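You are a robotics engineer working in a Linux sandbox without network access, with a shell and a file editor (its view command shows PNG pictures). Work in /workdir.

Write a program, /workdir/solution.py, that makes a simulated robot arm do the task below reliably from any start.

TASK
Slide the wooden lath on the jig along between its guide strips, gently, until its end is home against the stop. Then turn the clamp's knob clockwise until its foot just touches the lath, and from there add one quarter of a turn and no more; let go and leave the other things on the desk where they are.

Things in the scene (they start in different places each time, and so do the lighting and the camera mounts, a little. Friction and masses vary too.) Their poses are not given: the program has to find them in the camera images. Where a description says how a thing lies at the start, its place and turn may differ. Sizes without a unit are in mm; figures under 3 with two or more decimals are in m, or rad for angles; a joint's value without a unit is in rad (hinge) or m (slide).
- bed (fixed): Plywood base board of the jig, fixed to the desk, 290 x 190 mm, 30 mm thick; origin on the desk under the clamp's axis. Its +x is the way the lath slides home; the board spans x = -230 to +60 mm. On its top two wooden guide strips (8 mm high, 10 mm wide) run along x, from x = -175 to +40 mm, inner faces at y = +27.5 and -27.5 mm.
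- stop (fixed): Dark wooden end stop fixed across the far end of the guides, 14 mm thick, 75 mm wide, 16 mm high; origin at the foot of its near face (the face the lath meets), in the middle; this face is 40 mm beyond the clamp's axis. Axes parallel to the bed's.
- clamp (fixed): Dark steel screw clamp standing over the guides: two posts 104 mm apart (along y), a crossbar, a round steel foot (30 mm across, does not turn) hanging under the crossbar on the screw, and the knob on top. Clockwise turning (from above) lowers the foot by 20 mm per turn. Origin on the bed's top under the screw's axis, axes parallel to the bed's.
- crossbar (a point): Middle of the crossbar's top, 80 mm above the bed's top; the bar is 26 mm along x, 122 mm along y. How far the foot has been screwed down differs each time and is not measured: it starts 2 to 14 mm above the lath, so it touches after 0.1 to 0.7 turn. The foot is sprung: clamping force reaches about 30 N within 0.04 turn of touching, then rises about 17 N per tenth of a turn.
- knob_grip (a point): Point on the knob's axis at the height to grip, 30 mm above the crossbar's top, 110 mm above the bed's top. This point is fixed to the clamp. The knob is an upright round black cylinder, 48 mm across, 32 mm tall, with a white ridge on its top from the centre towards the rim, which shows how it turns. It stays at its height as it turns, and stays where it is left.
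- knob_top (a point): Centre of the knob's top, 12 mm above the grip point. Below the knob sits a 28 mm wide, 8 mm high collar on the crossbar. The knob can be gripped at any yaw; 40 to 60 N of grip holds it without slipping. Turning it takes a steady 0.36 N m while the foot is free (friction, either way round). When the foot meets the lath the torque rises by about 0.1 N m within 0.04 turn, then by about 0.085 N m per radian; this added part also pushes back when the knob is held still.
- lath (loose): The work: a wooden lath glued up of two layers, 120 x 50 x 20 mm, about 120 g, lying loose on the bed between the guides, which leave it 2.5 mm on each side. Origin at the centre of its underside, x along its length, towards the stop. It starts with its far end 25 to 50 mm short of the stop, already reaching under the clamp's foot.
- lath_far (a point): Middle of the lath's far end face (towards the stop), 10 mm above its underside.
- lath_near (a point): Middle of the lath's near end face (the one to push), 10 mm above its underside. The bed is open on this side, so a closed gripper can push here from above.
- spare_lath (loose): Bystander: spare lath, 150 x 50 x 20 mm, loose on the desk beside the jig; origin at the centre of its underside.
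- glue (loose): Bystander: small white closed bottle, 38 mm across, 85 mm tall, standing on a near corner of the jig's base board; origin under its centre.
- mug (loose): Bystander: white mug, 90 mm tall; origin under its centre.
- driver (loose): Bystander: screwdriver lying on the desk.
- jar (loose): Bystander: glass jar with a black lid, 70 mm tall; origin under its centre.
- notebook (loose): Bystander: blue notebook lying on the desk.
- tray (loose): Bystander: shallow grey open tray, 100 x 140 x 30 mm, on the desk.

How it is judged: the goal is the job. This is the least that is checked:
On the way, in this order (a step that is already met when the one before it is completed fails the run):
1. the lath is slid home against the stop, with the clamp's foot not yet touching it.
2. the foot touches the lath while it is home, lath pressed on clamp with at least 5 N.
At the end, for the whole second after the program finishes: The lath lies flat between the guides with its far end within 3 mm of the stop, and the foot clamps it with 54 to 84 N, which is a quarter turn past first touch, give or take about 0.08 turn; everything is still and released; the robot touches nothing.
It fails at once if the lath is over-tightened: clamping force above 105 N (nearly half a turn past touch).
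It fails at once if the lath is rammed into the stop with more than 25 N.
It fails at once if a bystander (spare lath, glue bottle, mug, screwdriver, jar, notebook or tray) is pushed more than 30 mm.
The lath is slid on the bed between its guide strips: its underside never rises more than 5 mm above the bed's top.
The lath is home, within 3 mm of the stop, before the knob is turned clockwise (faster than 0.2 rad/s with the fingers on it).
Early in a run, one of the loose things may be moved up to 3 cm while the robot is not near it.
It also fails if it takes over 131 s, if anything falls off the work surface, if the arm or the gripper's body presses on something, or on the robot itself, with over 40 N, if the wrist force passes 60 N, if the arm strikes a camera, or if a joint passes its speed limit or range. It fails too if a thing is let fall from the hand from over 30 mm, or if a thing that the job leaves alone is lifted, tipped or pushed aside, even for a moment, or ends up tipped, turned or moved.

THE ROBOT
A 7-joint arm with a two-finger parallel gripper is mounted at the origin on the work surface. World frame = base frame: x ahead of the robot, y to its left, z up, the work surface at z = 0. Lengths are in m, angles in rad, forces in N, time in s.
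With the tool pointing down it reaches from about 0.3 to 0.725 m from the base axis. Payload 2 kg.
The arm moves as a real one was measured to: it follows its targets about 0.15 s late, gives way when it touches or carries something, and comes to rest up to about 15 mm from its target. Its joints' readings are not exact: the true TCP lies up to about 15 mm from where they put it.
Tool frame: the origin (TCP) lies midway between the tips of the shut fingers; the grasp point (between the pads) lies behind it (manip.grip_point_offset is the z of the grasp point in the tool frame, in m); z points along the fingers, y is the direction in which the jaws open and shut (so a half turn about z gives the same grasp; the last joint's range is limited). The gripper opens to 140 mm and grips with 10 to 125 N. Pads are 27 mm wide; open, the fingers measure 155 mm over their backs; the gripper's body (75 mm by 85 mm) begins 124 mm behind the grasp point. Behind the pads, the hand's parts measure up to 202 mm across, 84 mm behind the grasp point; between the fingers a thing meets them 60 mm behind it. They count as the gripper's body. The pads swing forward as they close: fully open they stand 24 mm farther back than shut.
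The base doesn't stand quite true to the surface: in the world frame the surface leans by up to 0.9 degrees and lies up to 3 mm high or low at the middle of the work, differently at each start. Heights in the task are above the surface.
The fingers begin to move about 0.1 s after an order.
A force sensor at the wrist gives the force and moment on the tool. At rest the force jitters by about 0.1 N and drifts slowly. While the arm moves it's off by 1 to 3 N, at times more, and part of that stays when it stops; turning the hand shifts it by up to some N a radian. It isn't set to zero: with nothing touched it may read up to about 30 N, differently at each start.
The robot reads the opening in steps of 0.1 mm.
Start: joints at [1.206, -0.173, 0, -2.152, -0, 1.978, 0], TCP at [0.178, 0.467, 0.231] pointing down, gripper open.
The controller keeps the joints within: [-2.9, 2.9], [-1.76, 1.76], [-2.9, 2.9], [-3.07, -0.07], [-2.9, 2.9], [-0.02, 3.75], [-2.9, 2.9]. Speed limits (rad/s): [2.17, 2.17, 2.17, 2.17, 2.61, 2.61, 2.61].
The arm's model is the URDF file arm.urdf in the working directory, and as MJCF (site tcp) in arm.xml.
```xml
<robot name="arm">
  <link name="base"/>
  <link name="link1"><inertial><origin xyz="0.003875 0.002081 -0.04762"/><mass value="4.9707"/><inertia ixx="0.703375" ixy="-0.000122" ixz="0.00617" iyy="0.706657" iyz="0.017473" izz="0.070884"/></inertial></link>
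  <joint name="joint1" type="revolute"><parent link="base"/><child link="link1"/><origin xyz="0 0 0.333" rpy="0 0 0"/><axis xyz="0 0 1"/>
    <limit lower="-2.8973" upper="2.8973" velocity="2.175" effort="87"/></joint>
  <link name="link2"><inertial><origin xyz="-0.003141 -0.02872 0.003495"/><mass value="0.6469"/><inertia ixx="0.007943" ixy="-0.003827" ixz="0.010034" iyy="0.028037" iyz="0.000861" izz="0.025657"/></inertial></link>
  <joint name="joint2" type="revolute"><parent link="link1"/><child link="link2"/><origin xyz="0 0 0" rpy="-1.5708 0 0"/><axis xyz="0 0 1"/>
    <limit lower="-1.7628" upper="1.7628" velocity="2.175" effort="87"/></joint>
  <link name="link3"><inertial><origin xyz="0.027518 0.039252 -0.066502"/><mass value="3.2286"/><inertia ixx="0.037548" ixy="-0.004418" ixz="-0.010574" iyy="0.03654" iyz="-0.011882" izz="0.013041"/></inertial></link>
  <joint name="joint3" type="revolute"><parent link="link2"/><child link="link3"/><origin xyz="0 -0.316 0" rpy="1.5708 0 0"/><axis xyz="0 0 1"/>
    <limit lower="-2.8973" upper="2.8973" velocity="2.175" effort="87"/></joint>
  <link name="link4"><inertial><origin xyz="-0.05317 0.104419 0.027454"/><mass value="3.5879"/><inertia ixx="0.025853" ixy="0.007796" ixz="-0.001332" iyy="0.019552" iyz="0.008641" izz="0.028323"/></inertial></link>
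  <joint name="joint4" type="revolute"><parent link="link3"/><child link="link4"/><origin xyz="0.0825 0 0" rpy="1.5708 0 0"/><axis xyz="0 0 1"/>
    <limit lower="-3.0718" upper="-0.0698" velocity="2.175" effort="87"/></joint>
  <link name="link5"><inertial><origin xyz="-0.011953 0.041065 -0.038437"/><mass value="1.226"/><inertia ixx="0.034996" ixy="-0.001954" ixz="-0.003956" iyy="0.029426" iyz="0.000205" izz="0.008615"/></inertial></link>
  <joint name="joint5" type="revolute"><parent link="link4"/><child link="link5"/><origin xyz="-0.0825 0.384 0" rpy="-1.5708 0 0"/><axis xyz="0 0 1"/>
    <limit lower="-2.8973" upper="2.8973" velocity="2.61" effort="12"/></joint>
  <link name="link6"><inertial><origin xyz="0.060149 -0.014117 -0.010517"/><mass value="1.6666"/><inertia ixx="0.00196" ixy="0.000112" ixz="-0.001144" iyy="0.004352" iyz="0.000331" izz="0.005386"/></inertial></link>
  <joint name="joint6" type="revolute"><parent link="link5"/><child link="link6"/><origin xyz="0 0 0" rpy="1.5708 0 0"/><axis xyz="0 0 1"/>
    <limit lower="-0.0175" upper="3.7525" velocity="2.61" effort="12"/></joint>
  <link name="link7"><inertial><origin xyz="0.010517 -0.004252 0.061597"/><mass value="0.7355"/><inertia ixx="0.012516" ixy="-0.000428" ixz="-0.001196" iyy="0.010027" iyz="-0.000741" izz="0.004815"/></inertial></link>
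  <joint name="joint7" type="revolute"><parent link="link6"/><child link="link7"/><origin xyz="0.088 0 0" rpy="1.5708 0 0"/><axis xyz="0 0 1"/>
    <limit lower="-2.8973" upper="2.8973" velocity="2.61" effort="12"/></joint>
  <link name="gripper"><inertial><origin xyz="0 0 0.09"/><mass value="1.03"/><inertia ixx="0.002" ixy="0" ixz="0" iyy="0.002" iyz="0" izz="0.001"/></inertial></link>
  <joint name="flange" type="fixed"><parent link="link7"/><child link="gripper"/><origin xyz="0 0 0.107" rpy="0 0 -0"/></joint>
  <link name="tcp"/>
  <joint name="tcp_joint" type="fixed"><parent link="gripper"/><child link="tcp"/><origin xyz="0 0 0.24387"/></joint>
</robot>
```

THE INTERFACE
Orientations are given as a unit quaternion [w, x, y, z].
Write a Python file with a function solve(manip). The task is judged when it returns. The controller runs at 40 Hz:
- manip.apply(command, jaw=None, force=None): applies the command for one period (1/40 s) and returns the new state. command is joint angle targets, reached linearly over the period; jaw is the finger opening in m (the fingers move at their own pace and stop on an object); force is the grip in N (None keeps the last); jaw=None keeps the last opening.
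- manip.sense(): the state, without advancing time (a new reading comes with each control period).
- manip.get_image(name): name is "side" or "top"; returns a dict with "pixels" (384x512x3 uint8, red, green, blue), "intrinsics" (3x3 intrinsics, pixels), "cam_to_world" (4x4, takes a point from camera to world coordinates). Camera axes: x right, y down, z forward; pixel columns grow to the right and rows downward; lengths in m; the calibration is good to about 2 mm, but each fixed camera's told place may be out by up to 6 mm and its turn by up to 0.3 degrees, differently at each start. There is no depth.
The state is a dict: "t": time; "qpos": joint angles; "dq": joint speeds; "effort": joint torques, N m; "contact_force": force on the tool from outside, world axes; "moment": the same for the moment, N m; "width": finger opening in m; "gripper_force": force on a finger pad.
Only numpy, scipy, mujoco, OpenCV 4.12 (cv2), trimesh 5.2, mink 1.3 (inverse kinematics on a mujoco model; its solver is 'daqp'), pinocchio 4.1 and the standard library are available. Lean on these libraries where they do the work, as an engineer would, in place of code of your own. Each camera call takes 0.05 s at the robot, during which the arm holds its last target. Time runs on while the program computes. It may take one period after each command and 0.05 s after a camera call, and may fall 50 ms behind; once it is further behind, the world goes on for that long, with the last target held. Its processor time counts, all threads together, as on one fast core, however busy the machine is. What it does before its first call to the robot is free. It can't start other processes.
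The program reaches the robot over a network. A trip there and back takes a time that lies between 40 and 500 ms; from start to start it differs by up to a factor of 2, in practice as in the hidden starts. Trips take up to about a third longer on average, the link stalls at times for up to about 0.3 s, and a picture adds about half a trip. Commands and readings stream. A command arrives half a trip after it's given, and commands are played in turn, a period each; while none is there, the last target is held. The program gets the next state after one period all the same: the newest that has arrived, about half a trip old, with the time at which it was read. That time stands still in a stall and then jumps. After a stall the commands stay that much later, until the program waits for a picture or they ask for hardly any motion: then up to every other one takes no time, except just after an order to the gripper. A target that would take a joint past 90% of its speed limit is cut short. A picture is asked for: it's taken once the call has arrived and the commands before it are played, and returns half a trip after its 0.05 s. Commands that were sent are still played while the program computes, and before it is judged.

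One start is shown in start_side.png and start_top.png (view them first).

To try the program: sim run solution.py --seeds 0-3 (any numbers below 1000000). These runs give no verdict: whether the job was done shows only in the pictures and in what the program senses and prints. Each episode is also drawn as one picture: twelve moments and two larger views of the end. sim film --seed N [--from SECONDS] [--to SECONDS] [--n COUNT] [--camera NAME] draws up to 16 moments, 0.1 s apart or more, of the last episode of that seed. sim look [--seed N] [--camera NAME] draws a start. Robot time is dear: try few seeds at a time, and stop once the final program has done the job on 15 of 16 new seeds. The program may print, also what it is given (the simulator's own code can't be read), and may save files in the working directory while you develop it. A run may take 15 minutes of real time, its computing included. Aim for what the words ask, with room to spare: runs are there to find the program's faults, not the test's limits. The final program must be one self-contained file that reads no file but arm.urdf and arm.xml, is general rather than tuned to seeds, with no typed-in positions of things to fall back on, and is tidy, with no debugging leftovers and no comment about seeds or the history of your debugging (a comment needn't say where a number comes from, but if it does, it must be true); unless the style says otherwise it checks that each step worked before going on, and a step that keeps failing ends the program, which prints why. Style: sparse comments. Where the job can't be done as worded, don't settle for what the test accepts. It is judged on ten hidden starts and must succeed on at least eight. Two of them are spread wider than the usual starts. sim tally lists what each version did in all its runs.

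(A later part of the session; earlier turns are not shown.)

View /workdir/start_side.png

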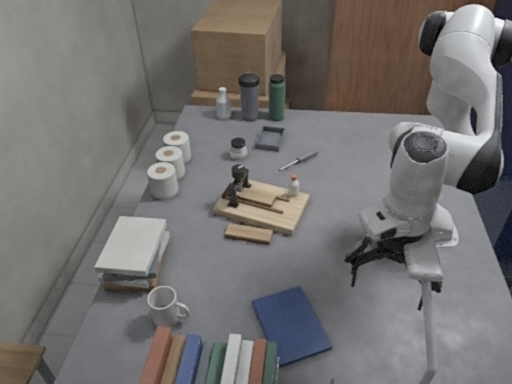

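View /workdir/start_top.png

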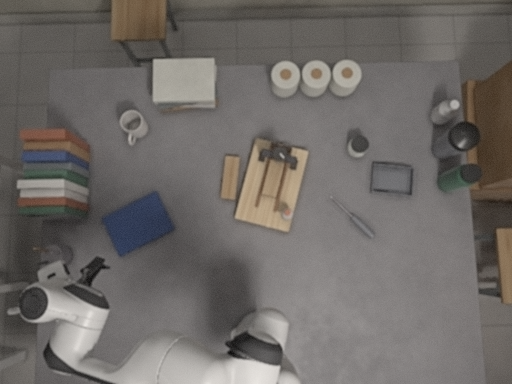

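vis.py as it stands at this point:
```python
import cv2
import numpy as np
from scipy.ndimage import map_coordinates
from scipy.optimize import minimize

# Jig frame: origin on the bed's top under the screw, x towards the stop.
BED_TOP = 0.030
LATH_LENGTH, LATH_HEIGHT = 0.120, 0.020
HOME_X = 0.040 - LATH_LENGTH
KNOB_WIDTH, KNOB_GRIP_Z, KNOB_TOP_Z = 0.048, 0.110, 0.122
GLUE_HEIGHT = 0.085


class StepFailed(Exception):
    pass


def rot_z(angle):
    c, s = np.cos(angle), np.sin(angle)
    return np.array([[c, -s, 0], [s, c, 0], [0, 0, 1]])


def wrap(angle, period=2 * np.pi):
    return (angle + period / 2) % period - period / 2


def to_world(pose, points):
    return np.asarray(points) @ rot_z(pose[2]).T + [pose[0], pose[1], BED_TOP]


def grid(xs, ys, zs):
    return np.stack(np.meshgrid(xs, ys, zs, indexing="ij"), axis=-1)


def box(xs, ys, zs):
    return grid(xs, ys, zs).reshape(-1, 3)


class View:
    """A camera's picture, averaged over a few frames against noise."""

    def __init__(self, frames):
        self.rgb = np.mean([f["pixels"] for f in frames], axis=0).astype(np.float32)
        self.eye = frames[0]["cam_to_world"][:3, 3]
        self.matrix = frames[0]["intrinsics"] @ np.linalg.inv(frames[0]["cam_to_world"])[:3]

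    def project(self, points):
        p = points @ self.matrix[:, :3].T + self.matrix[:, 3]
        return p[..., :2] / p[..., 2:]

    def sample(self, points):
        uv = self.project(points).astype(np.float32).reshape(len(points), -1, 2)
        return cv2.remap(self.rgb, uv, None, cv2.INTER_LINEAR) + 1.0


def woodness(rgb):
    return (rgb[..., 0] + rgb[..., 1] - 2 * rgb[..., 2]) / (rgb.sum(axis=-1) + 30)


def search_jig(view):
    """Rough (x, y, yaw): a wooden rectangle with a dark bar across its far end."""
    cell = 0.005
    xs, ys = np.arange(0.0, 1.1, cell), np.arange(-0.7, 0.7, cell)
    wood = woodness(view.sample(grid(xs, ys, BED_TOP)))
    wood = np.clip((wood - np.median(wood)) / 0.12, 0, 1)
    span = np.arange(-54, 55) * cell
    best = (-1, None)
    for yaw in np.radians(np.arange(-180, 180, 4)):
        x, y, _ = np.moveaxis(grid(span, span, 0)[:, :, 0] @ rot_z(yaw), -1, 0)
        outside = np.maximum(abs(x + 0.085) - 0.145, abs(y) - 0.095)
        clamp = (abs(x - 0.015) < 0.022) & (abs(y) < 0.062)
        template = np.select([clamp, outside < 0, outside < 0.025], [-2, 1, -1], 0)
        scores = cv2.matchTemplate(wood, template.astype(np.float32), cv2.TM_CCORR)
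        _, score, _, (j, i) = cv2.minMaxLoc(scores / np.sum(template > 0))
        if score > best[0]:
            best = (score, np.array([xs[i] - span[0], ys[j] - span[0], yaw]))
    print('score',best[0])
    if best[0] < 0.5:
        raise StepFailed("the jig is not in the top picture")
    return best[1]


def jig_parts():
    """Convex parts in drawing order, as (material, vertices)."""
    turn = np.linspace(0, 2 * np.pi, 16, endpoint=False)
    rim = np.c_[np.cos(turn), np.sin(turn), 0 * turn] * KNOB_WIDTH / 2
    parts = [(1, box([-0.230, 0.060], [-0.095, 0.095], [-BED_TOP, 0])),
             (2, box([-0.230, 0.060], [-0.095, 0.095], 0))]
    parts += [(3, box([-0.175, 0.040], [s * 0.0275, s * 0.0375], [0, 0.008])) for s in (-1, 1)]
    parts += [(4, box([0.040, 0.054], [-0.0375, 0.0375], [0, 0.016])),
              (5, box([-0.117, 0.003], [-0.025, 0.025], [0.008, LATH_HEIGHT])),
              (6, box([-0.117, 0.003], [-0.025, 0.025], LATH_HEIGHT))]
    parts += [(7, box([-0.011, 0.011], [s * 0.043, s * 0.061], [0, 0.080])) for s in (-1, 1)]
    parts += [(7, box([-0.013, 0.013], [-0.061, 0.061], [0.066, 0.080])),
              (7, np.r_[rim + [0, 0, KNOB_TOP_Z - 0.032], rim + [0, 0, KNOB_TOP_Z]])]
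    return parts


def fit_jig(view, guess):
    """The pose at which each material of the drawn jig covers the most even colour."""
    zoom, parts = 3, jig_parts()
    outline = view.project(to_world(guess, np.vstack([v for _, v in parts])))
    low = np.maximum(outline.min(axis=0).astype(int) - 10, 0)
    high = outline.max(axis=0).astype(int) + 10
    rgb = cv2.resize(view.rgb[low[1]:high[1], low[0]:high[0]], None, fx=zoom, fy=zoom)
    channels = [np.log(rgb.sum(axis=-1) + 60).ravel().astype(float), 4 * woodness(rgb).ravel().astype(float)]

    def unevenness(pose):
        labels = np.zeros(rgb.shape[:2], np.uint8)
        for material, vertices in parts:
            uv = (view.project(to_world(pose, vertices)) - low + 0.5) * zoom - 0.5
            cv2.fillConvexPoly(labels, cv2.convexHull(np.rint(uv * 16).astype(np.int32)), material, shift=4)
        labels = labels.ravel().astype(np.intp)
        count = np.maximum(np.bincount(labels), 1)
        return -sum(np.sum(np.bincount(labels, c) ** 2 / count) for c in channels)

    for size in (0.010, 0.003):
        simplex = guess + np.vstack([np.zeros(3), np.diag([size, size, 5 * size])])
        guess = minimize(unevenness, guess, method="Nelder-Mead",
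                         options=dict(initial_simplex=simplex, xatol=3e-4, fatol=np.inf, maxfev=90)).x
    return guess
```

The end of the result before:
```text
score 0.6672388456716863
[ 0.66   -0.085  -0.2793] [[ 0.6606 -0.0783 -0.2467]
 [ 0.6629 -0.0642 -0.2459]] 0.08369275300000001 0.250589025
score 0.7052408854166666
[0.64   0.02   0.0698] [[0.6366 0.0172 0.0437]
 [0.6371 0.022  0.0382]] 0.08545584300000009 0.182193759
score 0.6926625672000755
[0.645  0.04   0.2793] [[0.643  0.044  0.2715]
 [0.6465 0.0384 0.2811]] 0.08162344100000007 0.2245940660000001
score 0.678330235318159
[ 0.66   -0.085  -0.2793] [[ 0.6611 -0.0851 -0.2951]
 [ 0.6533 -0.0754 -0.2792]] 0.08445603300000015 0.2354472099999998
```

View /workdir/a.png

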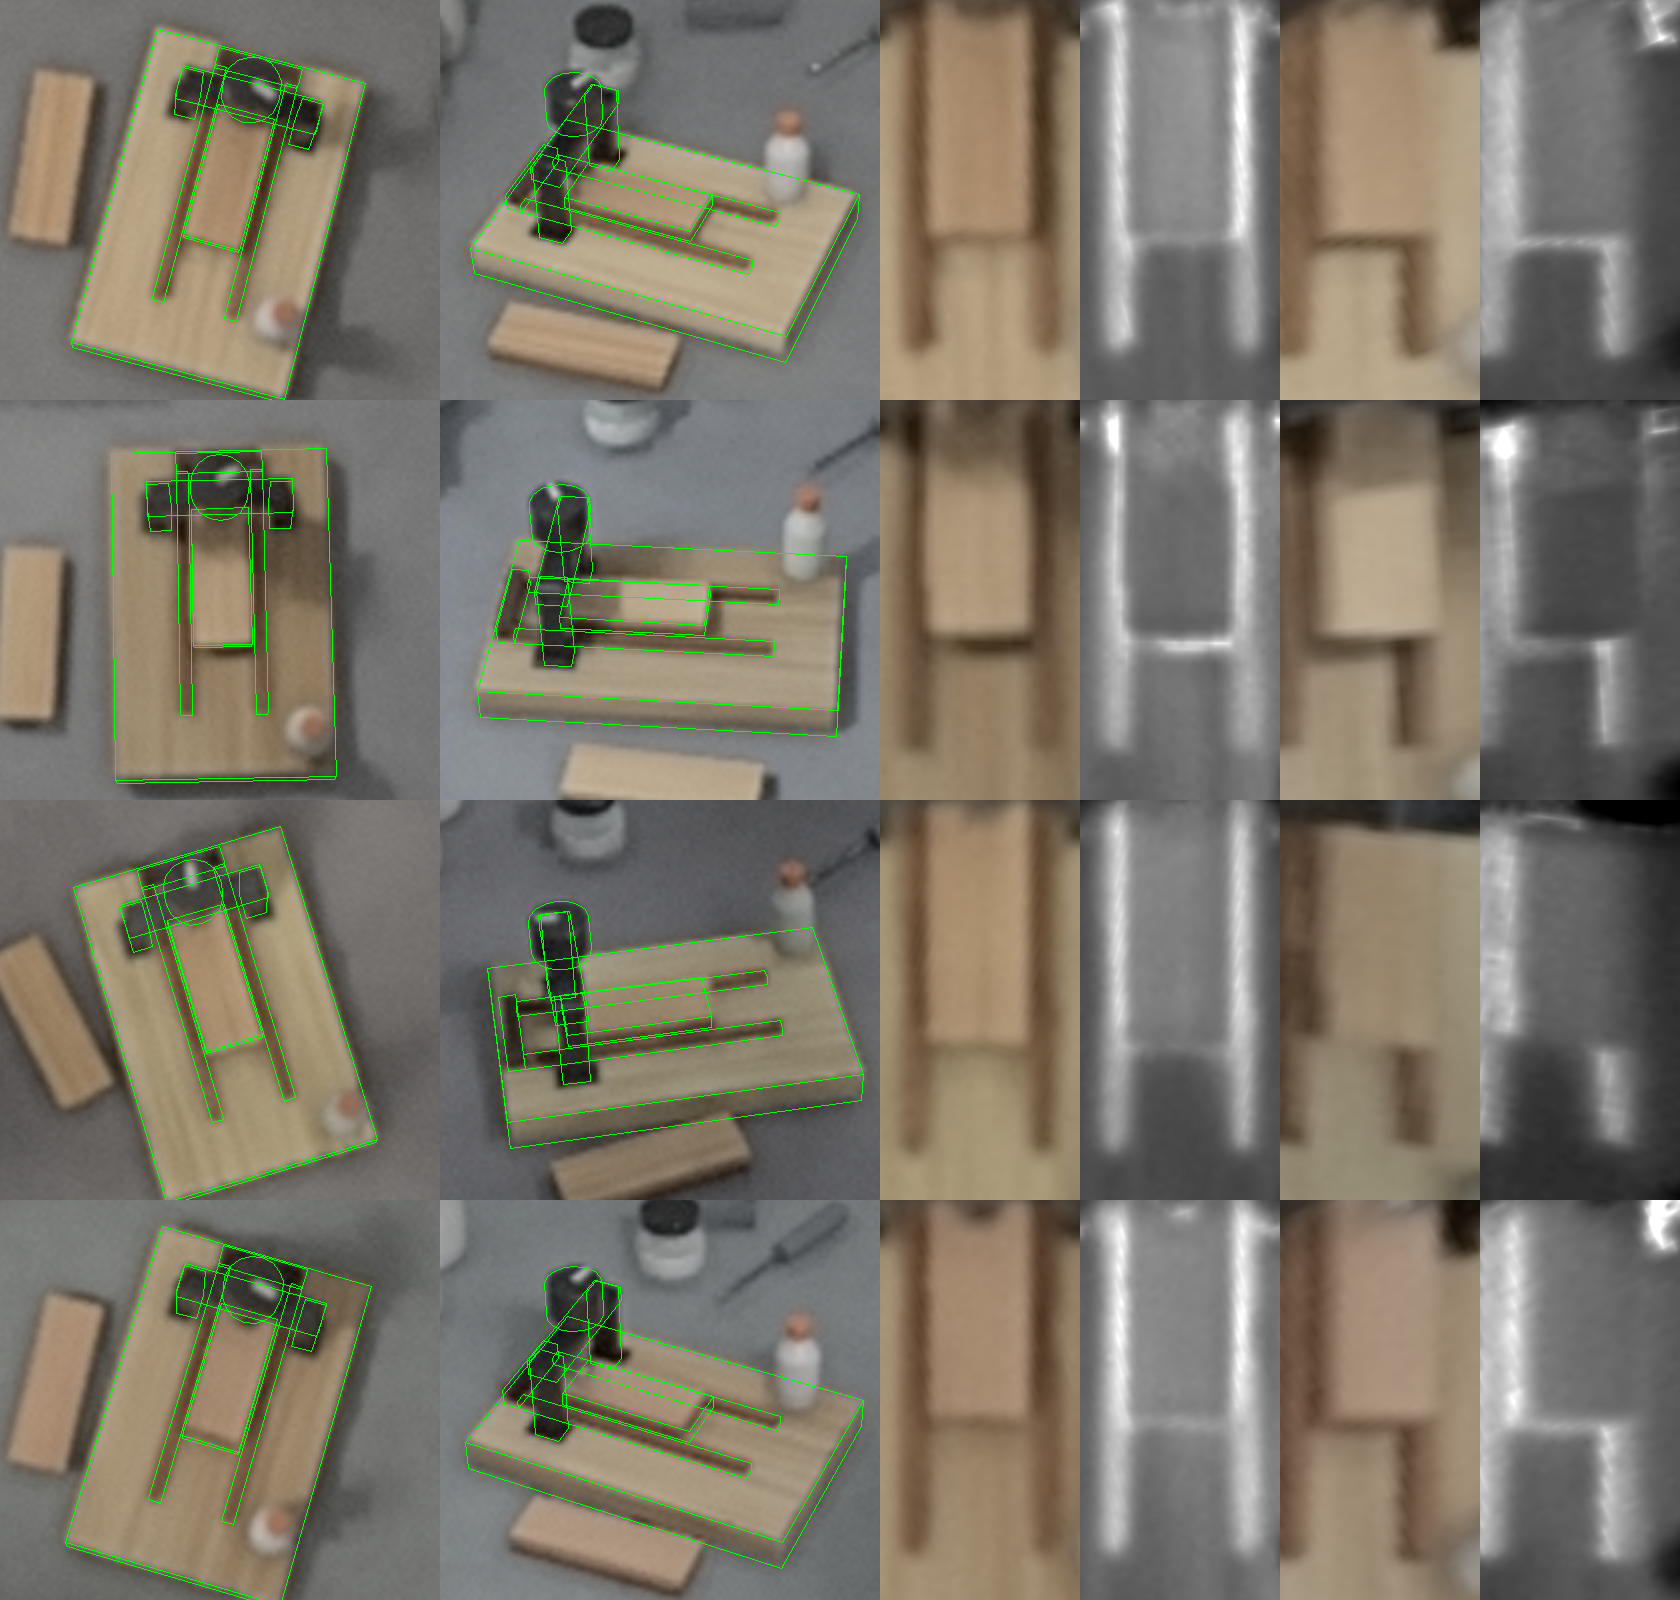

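```bash
cd /workdir; cat > kin.py <<'E'
import mink, mujoco
DT = 0.025
class Kinematics:
    """Tool-down kinematics; the last joint only spins the tool and is set separately."""

    def __init__(self):
        model = mujoco.MjModel.from_xml_path("arm.xml")
        self.config = mink.Configuration(model)
        self.task = mink.FrameTask("tcp", "site", position_cost=1.0, orientation_cost=0.5)
        self.posture = mink.PostureTask(model, cost=[0, 0, 0.3, 0, 0, 0, 0])
        self.posture.set_target(np.zeros(7))

    def forward(self, q):
        self.config.update(q)
        frame = self.config.get_transform_frame_to_world("tcp", "site")
        return frame.translation(), frame.rotation().as_matrix()

    def inverse(self, position, spin, seed, iterations=2):
        down = rot_z(np.arctan2(position[1], position[0])) @ np.diag([1.0, -1.0, -1.0])
        self.task.set_target(mink.SE3.from_rotation_and_translation(mink.SO3.from_matrix(down), position))
        self.config.update(np.r_[seed[:6], 0.0])
        for _ in range(iterations):
            step = mink.solve_ik(self.config, [self.task, self.posture], 1.0, "daqp", damping=1e-5)
            self.config.integrate_inplace(step, 1.0)
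        return np.r_[self.config.q[:6], spin]
E
cat > e1_.py <<'E'
import pickle,time
def solve(m):
    K=Kinematics();s=m.sense();q=s['qpos'].copy();p=K.forward(q)[0];sp=q[6];L=[];I={}
    V=[View([m.get_image(n)]) for n in('top','side')];g=search_jig(V[0]);P=np.mean([fit_jig(v,g) for v in V],0)
    def mv(tag,p1,s1,T,lin=False,jaw=None):
        nonlocal p,sp,q
        n=int(T/DT)
        for i in range(1,n+1):
            u=i/n;u=u if lin else u*u*(3-2*u)
            q=K.inverse(p+(p1-p)*u,sp+(s1-sp)*u,q);s=m.apply(q,jaw,20);L.append(dict(s,cmd=q.copy(),tag=tag))
        p=p1;sp=s1
    W=lambda *a:to_world(P,a)
    mv('up',np.array([.42,.3,.3]),0,2,jaw=0)
    mv('go',W(-.13,0,.15),0,2.5);mv('w',p,0,1.5)
    mv('dn',W(-.13,0,.08),0,4,True);mv('w',p,0,1)
    I['a']=m.get_image('side');I['b']=m.get_image('top')
    mv('fw',W(-.09,0,.08),0,4,True);mv('w',p,0,1)
    mv('bk',W(-.12,0,.08),0,3,True);mv('w',p,0,1)
    mv('up',W(-.12,0,.18),0,1.5);mv('go',W(0,0,.18),-2.6,3,jaw=.048);mv('w',p,sp,1)
    mv('y',W(0,0.02,.18),sp,2,True);mv('y',W(0,0,.18),sp,2,True)
    mv('spin',p,2.6,9,True);mv('w',p,sp,1);mv('spin',p,1.57,1);mv('w',p,sp,1)
    I['c']=m.get_image('side')
    pickle.dump((L,I,P),open('data/e1.pkl','wb'))
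E
cat vis.py kin.py e1_.py > e1.py; sim run e1.py --seeds 1; python -c "import matplotlib; print(matplotlib.__version__)"
```

```text
seed 1: ran (45.84 s, 0.34 s of it while the program computed)
  peaks (forces smoothed over 0.04 s; joint_speed as a share of its limit): {'wrist_N': 1.04, 'joint_speed': 0.56}
  printed:
    score 0.6934043224188883
seed 1 drawn, picture: /workdir/pics/film_5_1.png
1 run
Traceback (most recent call last):
  File "<string>", line 1, in <module>
    import matplotlib; print(matplotlib.__version__)
    ^^^^^^^^^^^^^^^^^
ModuleNotFoundError: No module named 'matplotlib'
```

```bash
cd /workdir; cat > pl.py <<'E'
import cv2,numpy as np
C=[(0,0,220),(0,150,0),(220,0,0),(0,160,200),(200,0,200),(160,160,0),(0,0,0)]
def plot(ps,fn,W=1600,H=260):
    o=[]
    for name,x,Y in ps:
        Y=np.asarray(Y,float).reshape(len(x),-1);im=np.full((H,W,3),255,np.uint8);lo,hi=np.nanmin(Y),np.nanmax(Y)+1e-9;x=np.asarray(x)
        X=lambda v:70+(v-x.min())/np.ptp(x)*(W-80);F=lambda v:H-20-(v-lo)/(hi-lo)*(H-35)
        def tk(a,b,n):
            s=10**np.floor(np.log10((b-a)/n));s*=min(k for k in(1,2,5,10) if k*s>=(b-a)/n);return np.arange(np.ceil(a/s)*s,b,s)
        for v in tk(lo,hi,8):cv2.line(im,(70,int(F(v))),(W,int(F(v))),(220,)*3);cv2.putText(im,'%.4g'%round(v,6),(2,int(F(v))+4),0,.45,(0,0,0))
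        for v in tk(x.min(),x.max(),25):cv2.line(im,(int(X(v)),0),(int(X(v)),H-20),(220,)*3);cv2.putText(im,'%.4g'%round(v,6),(int(X(v))-8,H-5),0,.45,(0,0,0))
        for k in range(Y.shape[1]):cv2.polylines(im,[np.c_[X(x),F(Y[:,k])].astype(np.int32)],False,C[k],1,cv2.LINE_AA)
        cv2.putText(im,name,(80,14),0,.55,(0,0,0),2);o.append(im)
    cv2.imwrite(fn,np.vstack(o))
E
cat > a1.py <<'E'
from e1 import *;from pl import plot
L,I,P=pickle.load(open('data/e1.pkl','rb'));K=Kinematics();L=L[190:]
A=lambda k:np.array([l[k] for l in L]);t=A('t');print(np.unique(np.diff(t).round(3),return_counts=True))
cmd=np.roll(A('cmd'),16,0);cmd[:16]=cmd[16]
p=np.array([K.forward(q)[0] for q in A('qpos')]);c=np.array([K.forward(q)[0] for q in cmd])
plot([('cmd',t,(c-c[0])*1e3),('err',t,(p-c)*1e3),('qerr',t,(A('qpos')-cmd).clip(-.05,.05)),('F',t,A('contact_force')-L[0]['contact_force']),('M',t,A('moment')-L[0]['moment']),('tau7',t,A('effort')[:,6])],'a.png')
cv2.imwrite('b.png',np.hstack([cv2.resize(I[k]['pixels'][40:280,170:370,::-1],None,fx=3,fy=3,interpolation=cv2.INTER_CUBIC) for k in 'abc']))
E
python a1.py
```

View /workdir/a.png

View /workdir/b.png

```text
(array([0.   , 0.008, 0.017, 0.025, 0.033, 0.042, 0.05 , 0.058, 0.067,
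       0.075, 0.083, 0.092, 0.1  , 0.117, 0.125, 0.2  , 1.108]), array([  80,   63,  120, 1043,   55,   36,   25,   13,   13,    5,    5,
          3,    4,    1,    1,    1,    1]))
```

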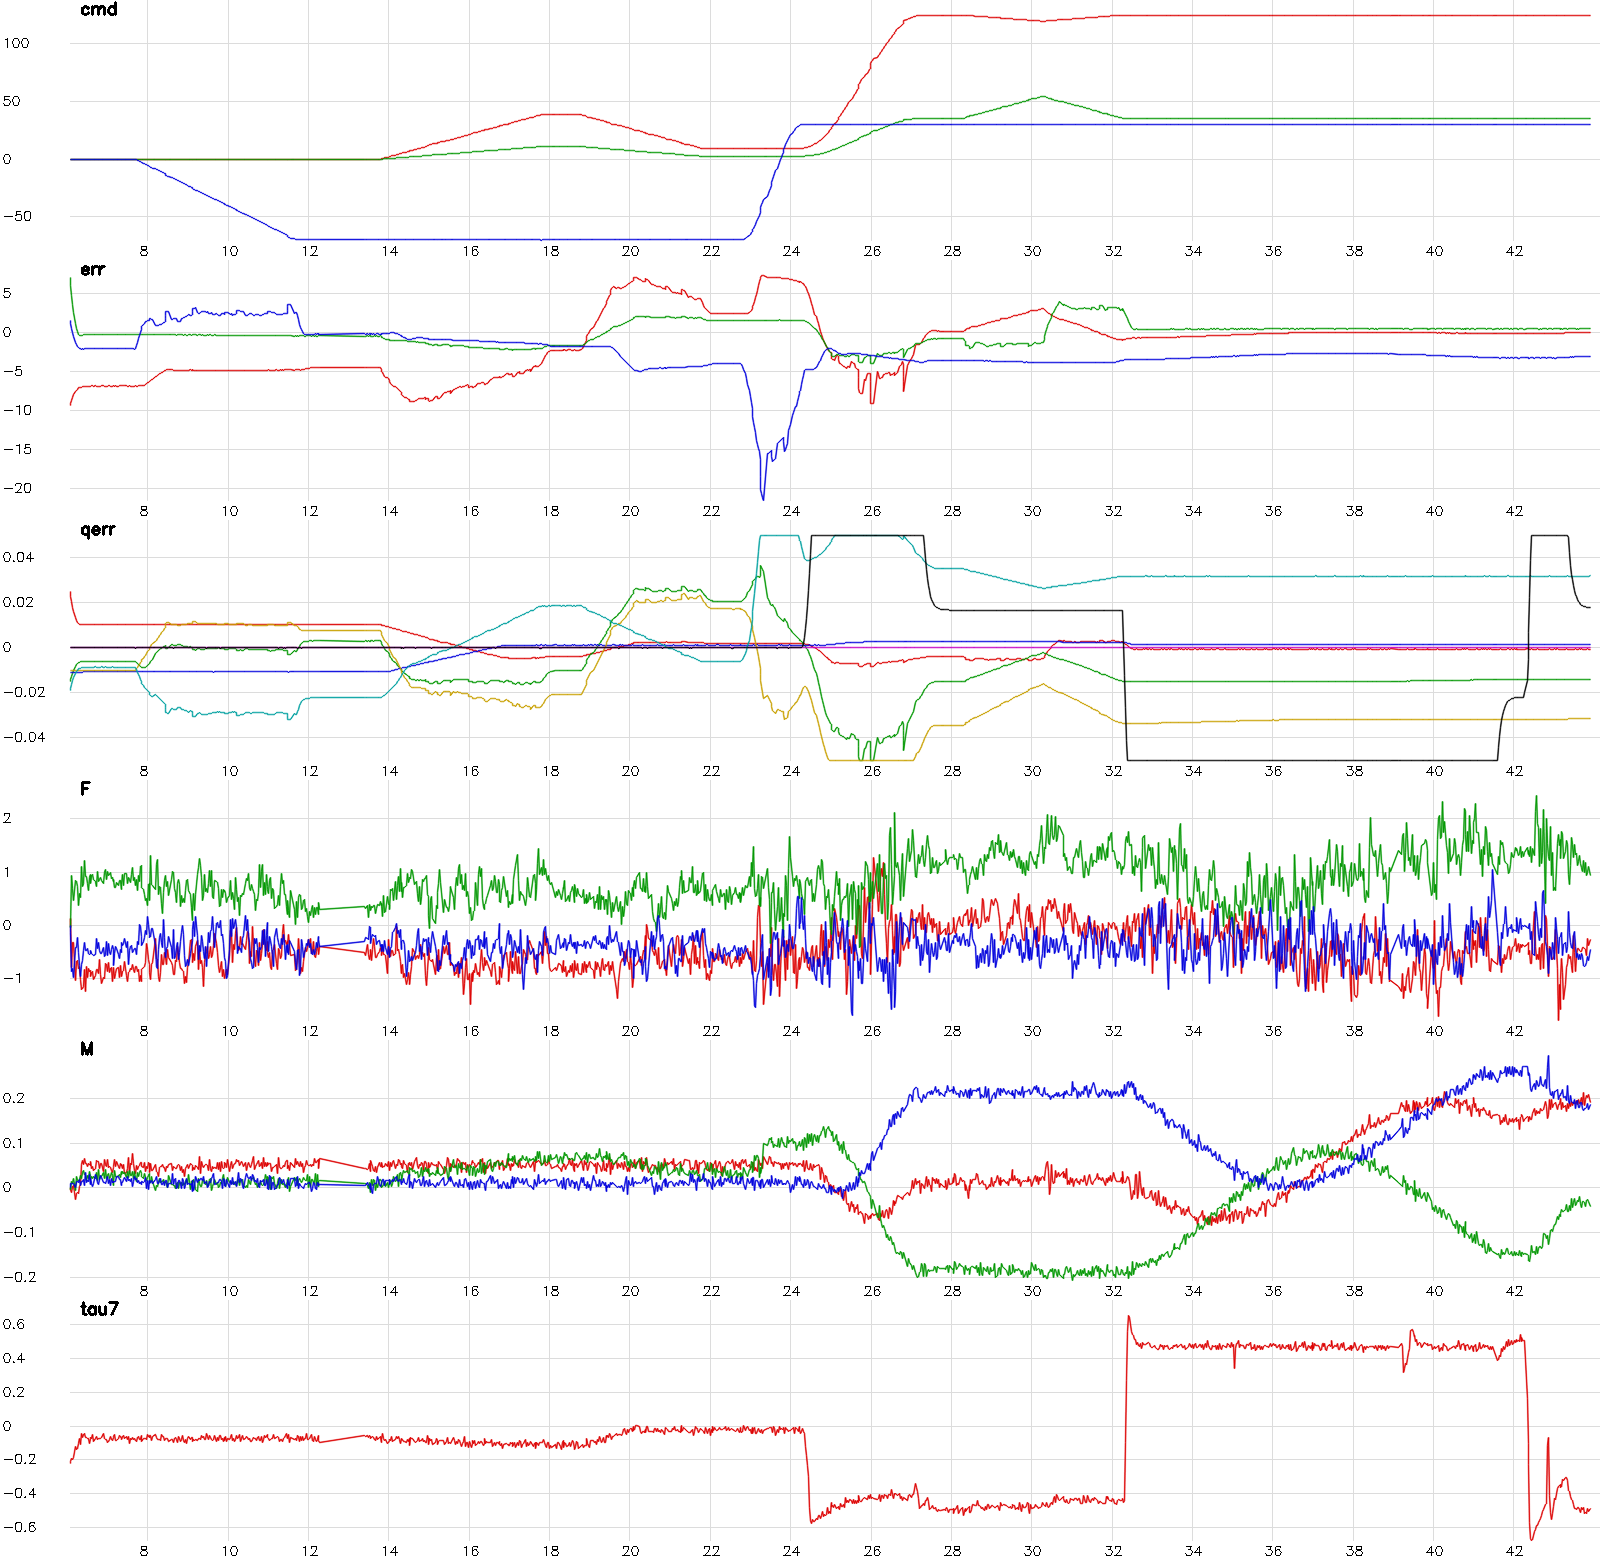

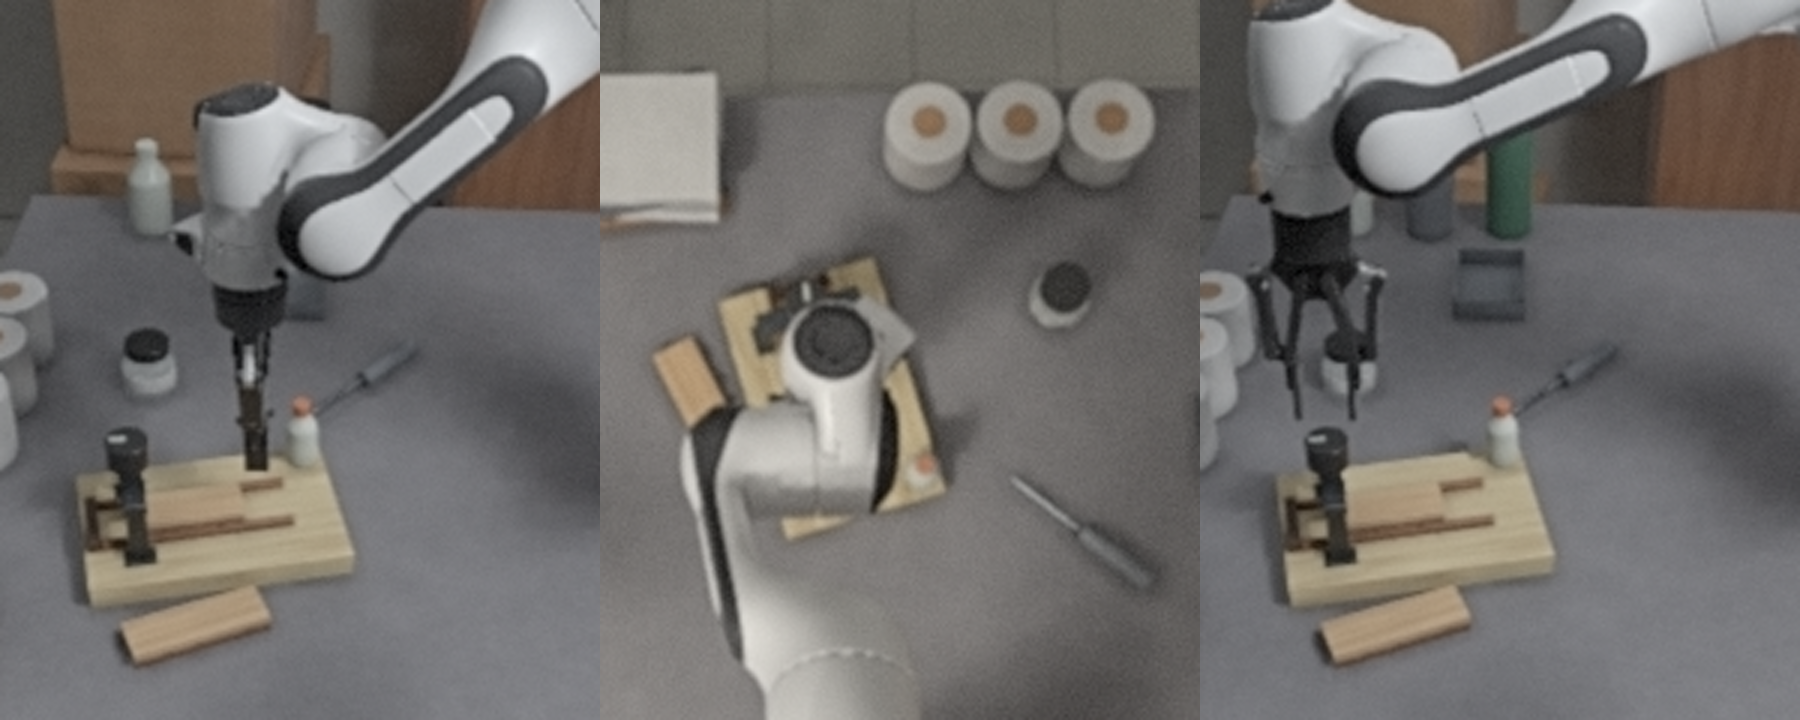

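```bash
cd /workdir; python - <<'E'
v=open('vis.py').read()
v=v[v.index('class StepFailed'):].replace("    print('score',best[0])\n","").replace("best[0] < 0.5","best[0] < 0.4")
k=open('kin.py').read(); k=k[k.index('class Kin'):]
head='''"""Slide the lath home, then screw the clamp a quarter turn past first touch."""
from collections import deque

import cv2
import mink
import mujoco
import numpy as np
from numpy.polynomial import polynomial
from scipy.optimize import minimize

# Jig frame: origin on the bed's top under the screw, x towards the stop.
BED_TOP = 0.030
LATH_HEIGHT = 0.020
HOME_X = 0.040 - 0.120
KNOB_WIDTH, KNOB_GRIP_Z, KNOB_TOP_Z = 0.048, 0.110, 0.122

DT = 0.025
UP = np.array([0.0, 0.0, 1.0])
PAD_HALF_WIDTH, FINGER_THICKNESS = 0.0135, 0.0075
SPIN_LIMIT = 2.75
SERVO_GAIN = 1.2
FORCE_LIMIT = 35.0
GRIP_FORCE = 55.0
CLEAR_OPENING = 0.085
TURN_SPEED = 0.45
QUARTER_TURN = np.pi / 2


'''
vis2='''

def find_lath_end(view, pose):
    """Jig x of the lath's near end: seen from the side, the guide behind it reappears there."""
    eye = (view.eye - to_world(pose, [0, 0, 0])) @ rot_z(pose[2])
    xs = np.arange(-0.174, -0.055, 0.0005)
    guide = grid(xs, -np.sign(eye[1]) * np.linspace(0.027, 0.033, 5), 0.008)[:, :, 0]
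    rgb = view.sample(to_world(pose, guide)).mean(axis=1)
    brownness = np.log(rgb[:, 0] / rgb[:, 1]) * 3 - np.log(rgb[:, 1])
    drop = np.convolve(brownness, np.repeat([-1, 1], 14) / 14, "valid")
    if drop.max() < 0.2:
        raise StepFailed("the lath's end is not in the side picture")
    edge = guide[np.argmax(drop) + 14].mean(axis=0)
    return edge[0] + (eye[0] - edge[0]) * (LATH_HEIGHT - edge[2]) / (eye[2] - edge[2])


def find_fingertip(view, empty_view, pose, guess):
    """Jig position of the shut fingertips standing on the lath, from their dark outline."""
    facing = np.sign(((view.eye - to_world(pose, [0, 0, 0])) @ rot_z(pose[2]))[1])
    shifts = np.arange(-0.030, 0.0305, 0.001)
    places = guess + box(shifts, shifts, 0)

    def shade(xs, y, zs):
        points = to_world(pose, places[:, None] + box(xs, y, zs))
        return np.minimum(view.sample(points).sum(-1) / empty_view.sample(points).sum(-1), 0.8).mean(1)

    across, heights, front = np.linspace(-0.01, 0.01, 7), np.linspace(0.003, 0.035, 9), facing * FINGER_THICKNESS
    contrast = shade(across, front, -0.004) - shade(across, front, 0.004)
    for side in (-1, 1):
        contrast += shade(side * (PAD_HALF_WIDTH + 0.004), 0, heights) - shade(side * (PAD_HALF_WIDTH - 0.003), 0, heights)
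    if contrast.max() < 0.5:
        raise StepFailed("the fingertips are not on the lath in the side picture")
    return places[np.argmax(contrast)]


'''
rest='''

class Arm:
    """Streams a position goal and a hand spin (clockwise from above) to the robot."""

    def __init__(self, manip):
        self.kinematics = Kinematics()
        self.manip = manip
        self.forces = deque(maxlen=5)
        self.read(manip.sense())
        self.command = self.state["qpos"].copy()
        self.goal, self.spin = self.position.copy(), self.command[6]
        self.jaw, self.grip = self.state["width"], 20.0
        self.zero = self.state["contact_force"]

    def read(self, state):
        self.state = state
        self.position, self.rotation = self.kinematics.forward(state["qpos"])
        self.angle = state["qpos"][6]
        self.forces.append(state["contact_force"])

    @property
    def force(self):
        return np.mean(self.forces, axis=0) - self.zero

    def step(self, guarded=True):
        self.command = self.kinematics.inverse(self.goal, self.spin, self.command)
        self.read(self.manip.apply(self.command, self.jaw, self.grip))
        if guarded and np.linalg.norm(self.force) > FORCE_LIMIT:
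            raise StepFailed(f"unexpected force of {np.linalg.norm(self.force):.0f} N on the hand")

    def wait(self, seconds):
        for _ in range(round(seconds / DT)):
            self.step()

    def tare(self):
        readings = []
        for _ in range(10):
            self.step()
            readings.append(self.state["contact_force"])
        self.zero = np.mean(readings, axis=0)

    def look(self, camera, frames=2):
        return View([self.manip.get_image(camera) for _ in range(frames)])

    def glide(self, goal=None, spin=None, speed=0.2, spin_speed=1.2, guarded=True):
        """Moves smoothly along a line, yielding after each period."""
        start, start_spin = self.goal.copy(), self.spin
        shift = np.zeros(3) if goal is None else goal - start
        twist = 0.0 if spin is None else spin - start_spin
        seconds = 0.3 + max(np.linalg.norm(shift) / speed, abs(twist) / spin_speed)
        for u in np.linspace(0, 1, round(seconds / DT)):
            share = u * u * (3 - 2 * u)
            self.goal, self.spin = start + share * shift, start_spin + share * twist
            self.step(guarded)
            yield

    def move(self, *args, **kwargs):
        for _ in self.glide(*args, **kwargs):
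            pass

    def settle(self, target, tolerance=0.0015):
        """Works off the offset that joint friction leaves."""
        self.wait(0.4)
        for _ in range(round(2.5 / DT)):
            if np.linalg.norm(target - self.position) < tolerance:
                return
            self.goal += SERVO_GAIN * DT * (target - self.position)
            self.step()
        if np.linalg.norm(target - self.position) > 0.006:
            raise StepFailed("the arm does not reach its target")

    def creep(self, end, direction, speed, touch_force):
        """Follows the line through end; True on a lasting contact, False on reaching end."""
        for _ in range(round((((end - self.position) @ direction + 0.03) / speed + 3) / DT)):
            if -self.force @ direction > touch_force:
                self.wait(0.5)
                if -self.force @ direction > 0.8 * touch_force:
                    return True
            error = end - self.position
            if error @ direction <= 0:
                return False
            self.goal += DT * (speed * direction + SERVO_GAIN * (error - (error @ direction) * direction))
            self.step()
        raise StepFailed("the arm is stuck without feeling a contact")


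class Jig:
    """The jig as the cameras see it and as the arm's own readings place it."""

    def __init__(self, arm):
        top, self.side = arm.look("top"), arm.look("side")
        top_pose = fit_jig(top, search_jig(top))
        self.side_pose = fit_jig(self.side, top_pose)
        if np.any(abs(top_pose - self.side_pose) > [0.035, 0.035, 0.08]):
            raise StepFailed("the two cameras disagree on where the jig is")
        self.pose = (top_pose + self.side_pose) / 2
        self.ahead = rot_z(self.pose[2])[:, 0]
        self.offset = np.zeros(3)

    def point(self, x, y, z):
        return to_world(self.pose, [x, y, z]) + self.offset

    def local(self, position):
        return (position - self.point(0, 0, 0)) @ rot_z(self.pose[2])

    def register(self, local, position):
        self.offset += position - self.point(*local)


def retry(action, *args, tries=3):
    for _ in range(tries - 1):
        try:
            return action(*args)
        except StepFailed as failure:
            print(f"Trying again: {failure}")
    return action(*args)


def touch_lath(arm, jig):
    """Rests the fingertips on the lath and looks at them, which ties the arm's readings to the jig."""
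    hover = jig.point(-0.095, 0, 0.125)
    arm.move(hover, wrap(np.arctan2(hover[1], hover[0]) - jig.pose[2], np.pi))
    arm.wait(0.3)
    empty_view = arm.look("side")
    spot = np.array([min(find_lath_end(empty_view, jig.side_pose) + 0.025, -0.075), 0, LATH_HEIGHT])
    arm.move(jig.point(*spot) + 0.028 * UP, speed=0.08)
    arm.settle(jig.point(*spot) + 0.025 * UP, 0.003)
    arm.tare()
    if not arm.creep(jig.point(*spot) - 0.025 * UP, -UP, 0.007, 4.0):
        raise StepFailed("the fingers did not find the lath's top")
    tip = find_fingertip(arm.look("side"), empty_view, jig.side_pose, spot)
    jig.register(tip, arm.position)
    print(f"Arm is off the pictures by {np.round(jig.offset * 1000, 1)} mm")
    if abs(tip[1]) > 0.025:
        jig.offset[2] = 0.0
        raise StepFailed("the fingers came down beside the lath")


def push_lath(arm, jig):
    here = jig.local(arm.position)
    arm.move(jig.point(min(here[0], -0.1), 0, 0.09), speed=0.08)
    arm.wait(0.2)
    end = find_lath_end(arm.look("side"), jig.side_pose)
    start_x, home_x, height = end - PAD_HALF_WIDTH - 0.012, HOME_X - PAD_HALF_WIDTH, LATH_HEIGHT / 2
    above = jig.point(start_x, 0, LATH_HEIGHT + 0.012)
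    arm.move(above, speed=0.07)
    arm.settle(above, 0.003)
    arm.tare()
    if arm.creep(jig.point(start_x, 0, height + 0.004), -UP, 0.009, 4.0):
        raise StepFailed("the way down behind the lath is blocked")
    arm.settle(jig.point(start_x, 0, height), 0.002)
    arm.tare()
    stopped = (arm.creep(jig.point(home_x - 0.012, 0, height), jig.ahead, 0.010, 6.0)
               or arm.creep(jig.point(home_x + 0.012, 0, height), jig.ahead, 0.004, 6.0))
    felt_gap, force = home_x - jig.local(arm.position)[0], -arm.force @ jig.ahead
    arm.move(arm.position - 0.012 * jig.ahead + 0.003 * UP, speed=0.04)
    arm.move(jig.point(home_x - 0.015, 0, KNOB_TOP_Z + 0.035), speed=0.12)
    seen_gap = HOME_X - find_lath_end(arm.look("side"), jig.side_pose)
    print(f"Lath pushed from {1000 * (HOME_X - end):.0f} mm short, up to {force:.1f} N; "
          f"gap felt {1000 * felt_gap:.1f} mm, seen {1000 * seen_gap:.1f} mm")
    if not stopped or felt_gap > 0.007 or abs(seen_gap) > 0.005:
        raise StepFailed("the lath is not home")


def wind_back(arm):
    """Spins the free hand through its range; returns the sensor's zero as a function of the spin."""
    angles, wrenches = [], []
    for _ in arm.glide(spin=-SPIN_LIMIT, spin_speed=1.1):
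        angles.append(arm.angle)
        wrenches.append(np.r_[arm.state["contact_force"], arm.state["moment"]])
    coefficients = polynomial.polyfit(angles, wrenches, 6)
    return lambda angle: polynomial.polyval(np.clip(angle, min(angles), max(angles)), coefficients)


def comply(arm, sensor_zero):
    """One period of giving way to sideways force."""
    arm.zero = sensor_zero(arm.angle)[:3] + arm.drift
    force = arm.force * [1, 1, 0]
    size = np.linalg.norm(force)
    if size > 1.0:
        arm.goal += DT * force / size * min(0.0006 * (size - 1.0), 0.008)
    arm.step()


def grip_knob(arm, sensor_zero):
    arm.wait(0.3)
    arm.tare()
    arm.drift = arm.zero - sensor_zero(arm.angle)[:3]
    arm.grip = GRIP_FORCE
    for arm.jaw in np.linspace(arm.jaw, KNOB_WIDTH - 0.004, round(2.0 / DT)):
        comply(arm, sensor_zero)
    arm.jaw = 0.0
    for _ in range(round(2.0 / DT)):
        comply(arm, sensor_zero)
    print('grip', arm.state['width'], arm.state['gripper_force'], arm.force)
    if abs(arm.state["width"] - KNOB_WIDTH) > 0.005:
        raise StepFailed(f"the fingers closed to {1000 * arm.state['width']:.0f} mm, not on the knob")


def release_knob(arm):
    arm.jaw = CLEAR_OPENING
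    for _ in range(round(3.0 / DT)):
        arm.step()
        if arm.state["width"] > CLEAR_OPENING - 0.005:
            return
    raise StepFailed("the fingers do not open")


def take_knob(arm, jig):
    """Grips the knob twice, at right angles, so that the hand ends up on its axis, fully wound back."""
    arm.jaw = CLEAR_OPENING
    arm.move(jig.point(0, 0, KNOB_TOP_Z + 0.03), SPIN_LIMIT, speed=0.1, spin_speed=1.4)
    arm.wait(0.4)
    sensor_zero = wind_back(arm)
    centre = jig.point(0, 0, KNOB_GRIP_Z + arm.manip.grip_point_offset + 0.002)
    arm.move(centre + 0.035 * UP, QUARTER_TURN - SPIN_LIMIT)
    arm.settle(centre + 0.035 * UP, 0.003)
    arm.tare()
    if arm.creep(centre + 0.008 * UP, -UP, 0.015, 5.0):
        raise StepFailed("the way down round the knob is blocked")
    for spin in (QUARTER_TURN - SPIN_LIMIT, -SPIN_LIMIT):
        release_knob(arm)
        arm.move(spin=spin)
        arm.settle(centre, 0.001)
        grip_knob(arm, sensor_zero)
        axis = arm.rotation[:, 1] * [1, 1, 0]
        print('shift', (arm.position - centre) @ axis)
        centre += ((arm.position - centre) @ axis) * axis
    return sensor_zero


def clamping_torque(past_touch):
    ramp = 0.04 * 2 * np.pi
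    return 0.1 * np.clip(past_touch / ramp, 0, 1) + 0.085 * np.maximum(past_touch - ramp, 0)


def find_touch(angles, torques):
    """The angle at which the clamping torque sets in, or None while there is no clear rise."""
    angles, torques = np.array(angles), np.array(torques)
    recent = angles > angles[-1] - 2.6
    angles, torques = angles[recent], torques[recent]
    onsets = np.arange(angles[0] + 0.1, angles[-1], 0.01)
    if len(onsets) == 0:
        return None
    shapes = clamping_torque(angles - onsets[:, None])
    onset = onsets[np.argmin(np.var(torques - shapes, axis=1))]
    return onset if angles[-1] - onset > 0.5 else None


def tighten(arm, sensor_zero):
    start, touch, end = arm.angle, None, SPIN_LIMIT
    angles, torques = [], []
    while arm.spin < end:
        arm.spin = min(arm.spin + TURN_SPEED * DT, end)
        comply(arm, sensor_zero)
        if arm.angle > start + 0.2:
            angles.append(arm.angle)
            torques.append(arm.state["moment"][2] - sensor_zero(arm.angle)[5])
            touch = find_touch(angles, torques)
            end = SPIN_LIMIT if touch is None else min(touch + QUARTER_TURN, SPIN_LIMIT)
    arm.wait(0.7)
    arm.trace = angles, torques, touch
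    if touch is None:
        raise StepFailed("the foot was not felt to touch the lath")
    remaining = touch + QUARTER_TURN - arm.angle
    if remaining > 0.08:
        release_knob(arm)
        arm.move(spin=arm.spin - remaining - 0.1)
        grip_knob(arm, sensor_zero)
        end = arm.angle + remaining
        arm.move(spin=end + 0.04, spin_speed=TURN_SPEED)
        arm.wait(0.7)
        remaining = end - arm.angle
    print(f"Foot touched after {(touch - start) / (2 * np.pi):.3f} turn; "
          f"added {(QUARTER_TURN - remaining) / (2 * np.pi):.3f} turn")


def solve(manip):
    arm = Arm(manip)
    try:
        jig = retry(Jig, arm)
        arm.jaw = 0.0
        arm.move((arm.goal + jig.point(-0.1, 0, 0)) / 2 * [1.1, 1.1, 0] + 0.28 * UP)
        retry(touch_lath, arm, jig)
        retry(push_lath, arm, jig)
        tighten(arm, take_knob(arm, jig))
        release_knob(arm)
        arm.move(arm.goal + 0.08 * UP, speed=0.08)
    except StepFailed as failure:
        print(f"Giving up: {failure}")
    return arm
'''
open('solution.py','w').write(head+v+vis2+k+rest)
E
cat > wrap_.py <<'E'

import pickle,sys
_solve=solve
class Rec:
    def __init__(s,m): s.m=m;s.L=[];s.I=[];s.grip_point_offset=m.grip_point_offset
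    def sense(s): return s.m.sense()
    def get_image(s,n):
        i=s.m.get_image(n);s.I.append((n,s.m.sense()['t'],i));return i
    def apply(s,q,j=None,f=None):
        r=s.m.apply(q,j,f);s.L.append(dict(r,cmd=q.copy(),jaw=j));return r
_ft=find_touch;TR=[None]
def find_touch(a,t):
    r=_ft(a,t);TR[0]=(a,t,r);return r
_A=Arm;ARM=[]
class Arm(_A):
    def __init__(s,m): super().__init__(m);ARM.append(s)
def solve(m):
    r=Rec(m)
    try:
        _solve(r);print('t',m.sense()['t']);a=ARM[0]
        a.move(np.array([.42,.2,.3]),speed=.25);a.wait(.3);a.look('top');a.look('side')
    finally:
        key=int(abs(r.I[0][2]['cam_to_world'][0,3])*1e7);print('key',key)
        pickle.dump((r.L,r.I,TR[0]),open(f'data/r{key}.pkl','wb'))
E
cat > a2.py <<'E'
from solution import *;from pl import plot;import pickle,sys
L,I,T=pickle.load(open(f'data/r{sys.argv[1]}.pkl','rb'));K=Kinematics();L=[l for l in L if float(sys.argv[2])<l['t']<float(sys.argv[3])]
A=lambda k:np.array([l[k] for l in L]);t=A('t');cmd=A('cmd')
p=np.array([K.forward(q)[0] for q in A('qpos')]);z=np.array([K.forward(q)[1][:2,2] for q in A('qpos')]);c=np.array([K.forward(q)[0] for q in cmd])
plot([('pos',t,((p-np.median(p,0))*1e3).clip(-50,50)),('pos-cmd',t,((p-c)*1e3).clip(-20,20)),('tilt',t,z),('F',t,A('contact_force')-L[0]['contact_force']),('M',t,A('moment')-L[0]['moment']),('tau7 q7/3',t,np.c_[A('effort')[:,6],A('qpos')[:,6]/3]),('w,gf',t,np.c_[A('width')*1e3,A('gripper_force')])],sys.argv[4],H=230)
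E
cat solution.py wrap_.py > dev.py; sim run dev.py --seeds 0-1
```

```text
seed 0: ran (82.62 s, 0.46 s of it while the program computed)
  peaks (forces smoothed over 0.04 s; joint_speed as a share of its limit): {'wrist_N': 9.28, 'joint_speed': 0.69}
  printed:
    Arm is off the pictures by [ 1.  -6.5  8.2] mm
    Lath pushed from 31 mm short, up to 6.9 N; gap felt -5.0 mm, seen 2.4 mm
    grip 0.045457000000000004 55.2153754234314 [-1.68411486 -0.5068291   4.23142825]
    shift 0.005475236432002527
    grip 0.045457000000000004 55.00403731595725 [-4.93525272 -1.6898426   3.77109164]
    shift -0.00864447807724626
    Foot touched after 0.391 turn; added 0.242 turn
    t 77.1
    key 2738660
seed 1: ran (94.96 s, 0.43 s of it while the program computed)
  peaks (forces smoothed over 0.04 s; joint_speed as a share of its limit): {'wrist_N': 7.82, 'joint_speed': 0.71}
  printed:
    Arm is off the pictures by [ 5.6 -9.2  4.9] mm
    Lath pushed from 44 mm short, up to 6.9 N; gap felt -0.1 mm, seen 3.8 mm
    grip 0.045457000000000004 55.100207068026066 [-0.85255135 -1.72743293  3.49433606]
    shift 0.005331771364489094
    grip 0.045457000000000004 55.02738878130913 [-4.24969294 -2.37078333  2.93681023]
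    shift -0.00808164164168261
    grip 0.045457000000000004 55.35361401736736 [-0.49131364 -1.46010618  0.12174245]
    Foot touched after 0.654 turn; added 0.249 turn
    t 89.575
    key 2766015
seed 0 drawn, picture: /workdir/pics/film_7_0.png
seed 1 drawn, picture: /workdir/pics/film_7_1.png
2 run
```

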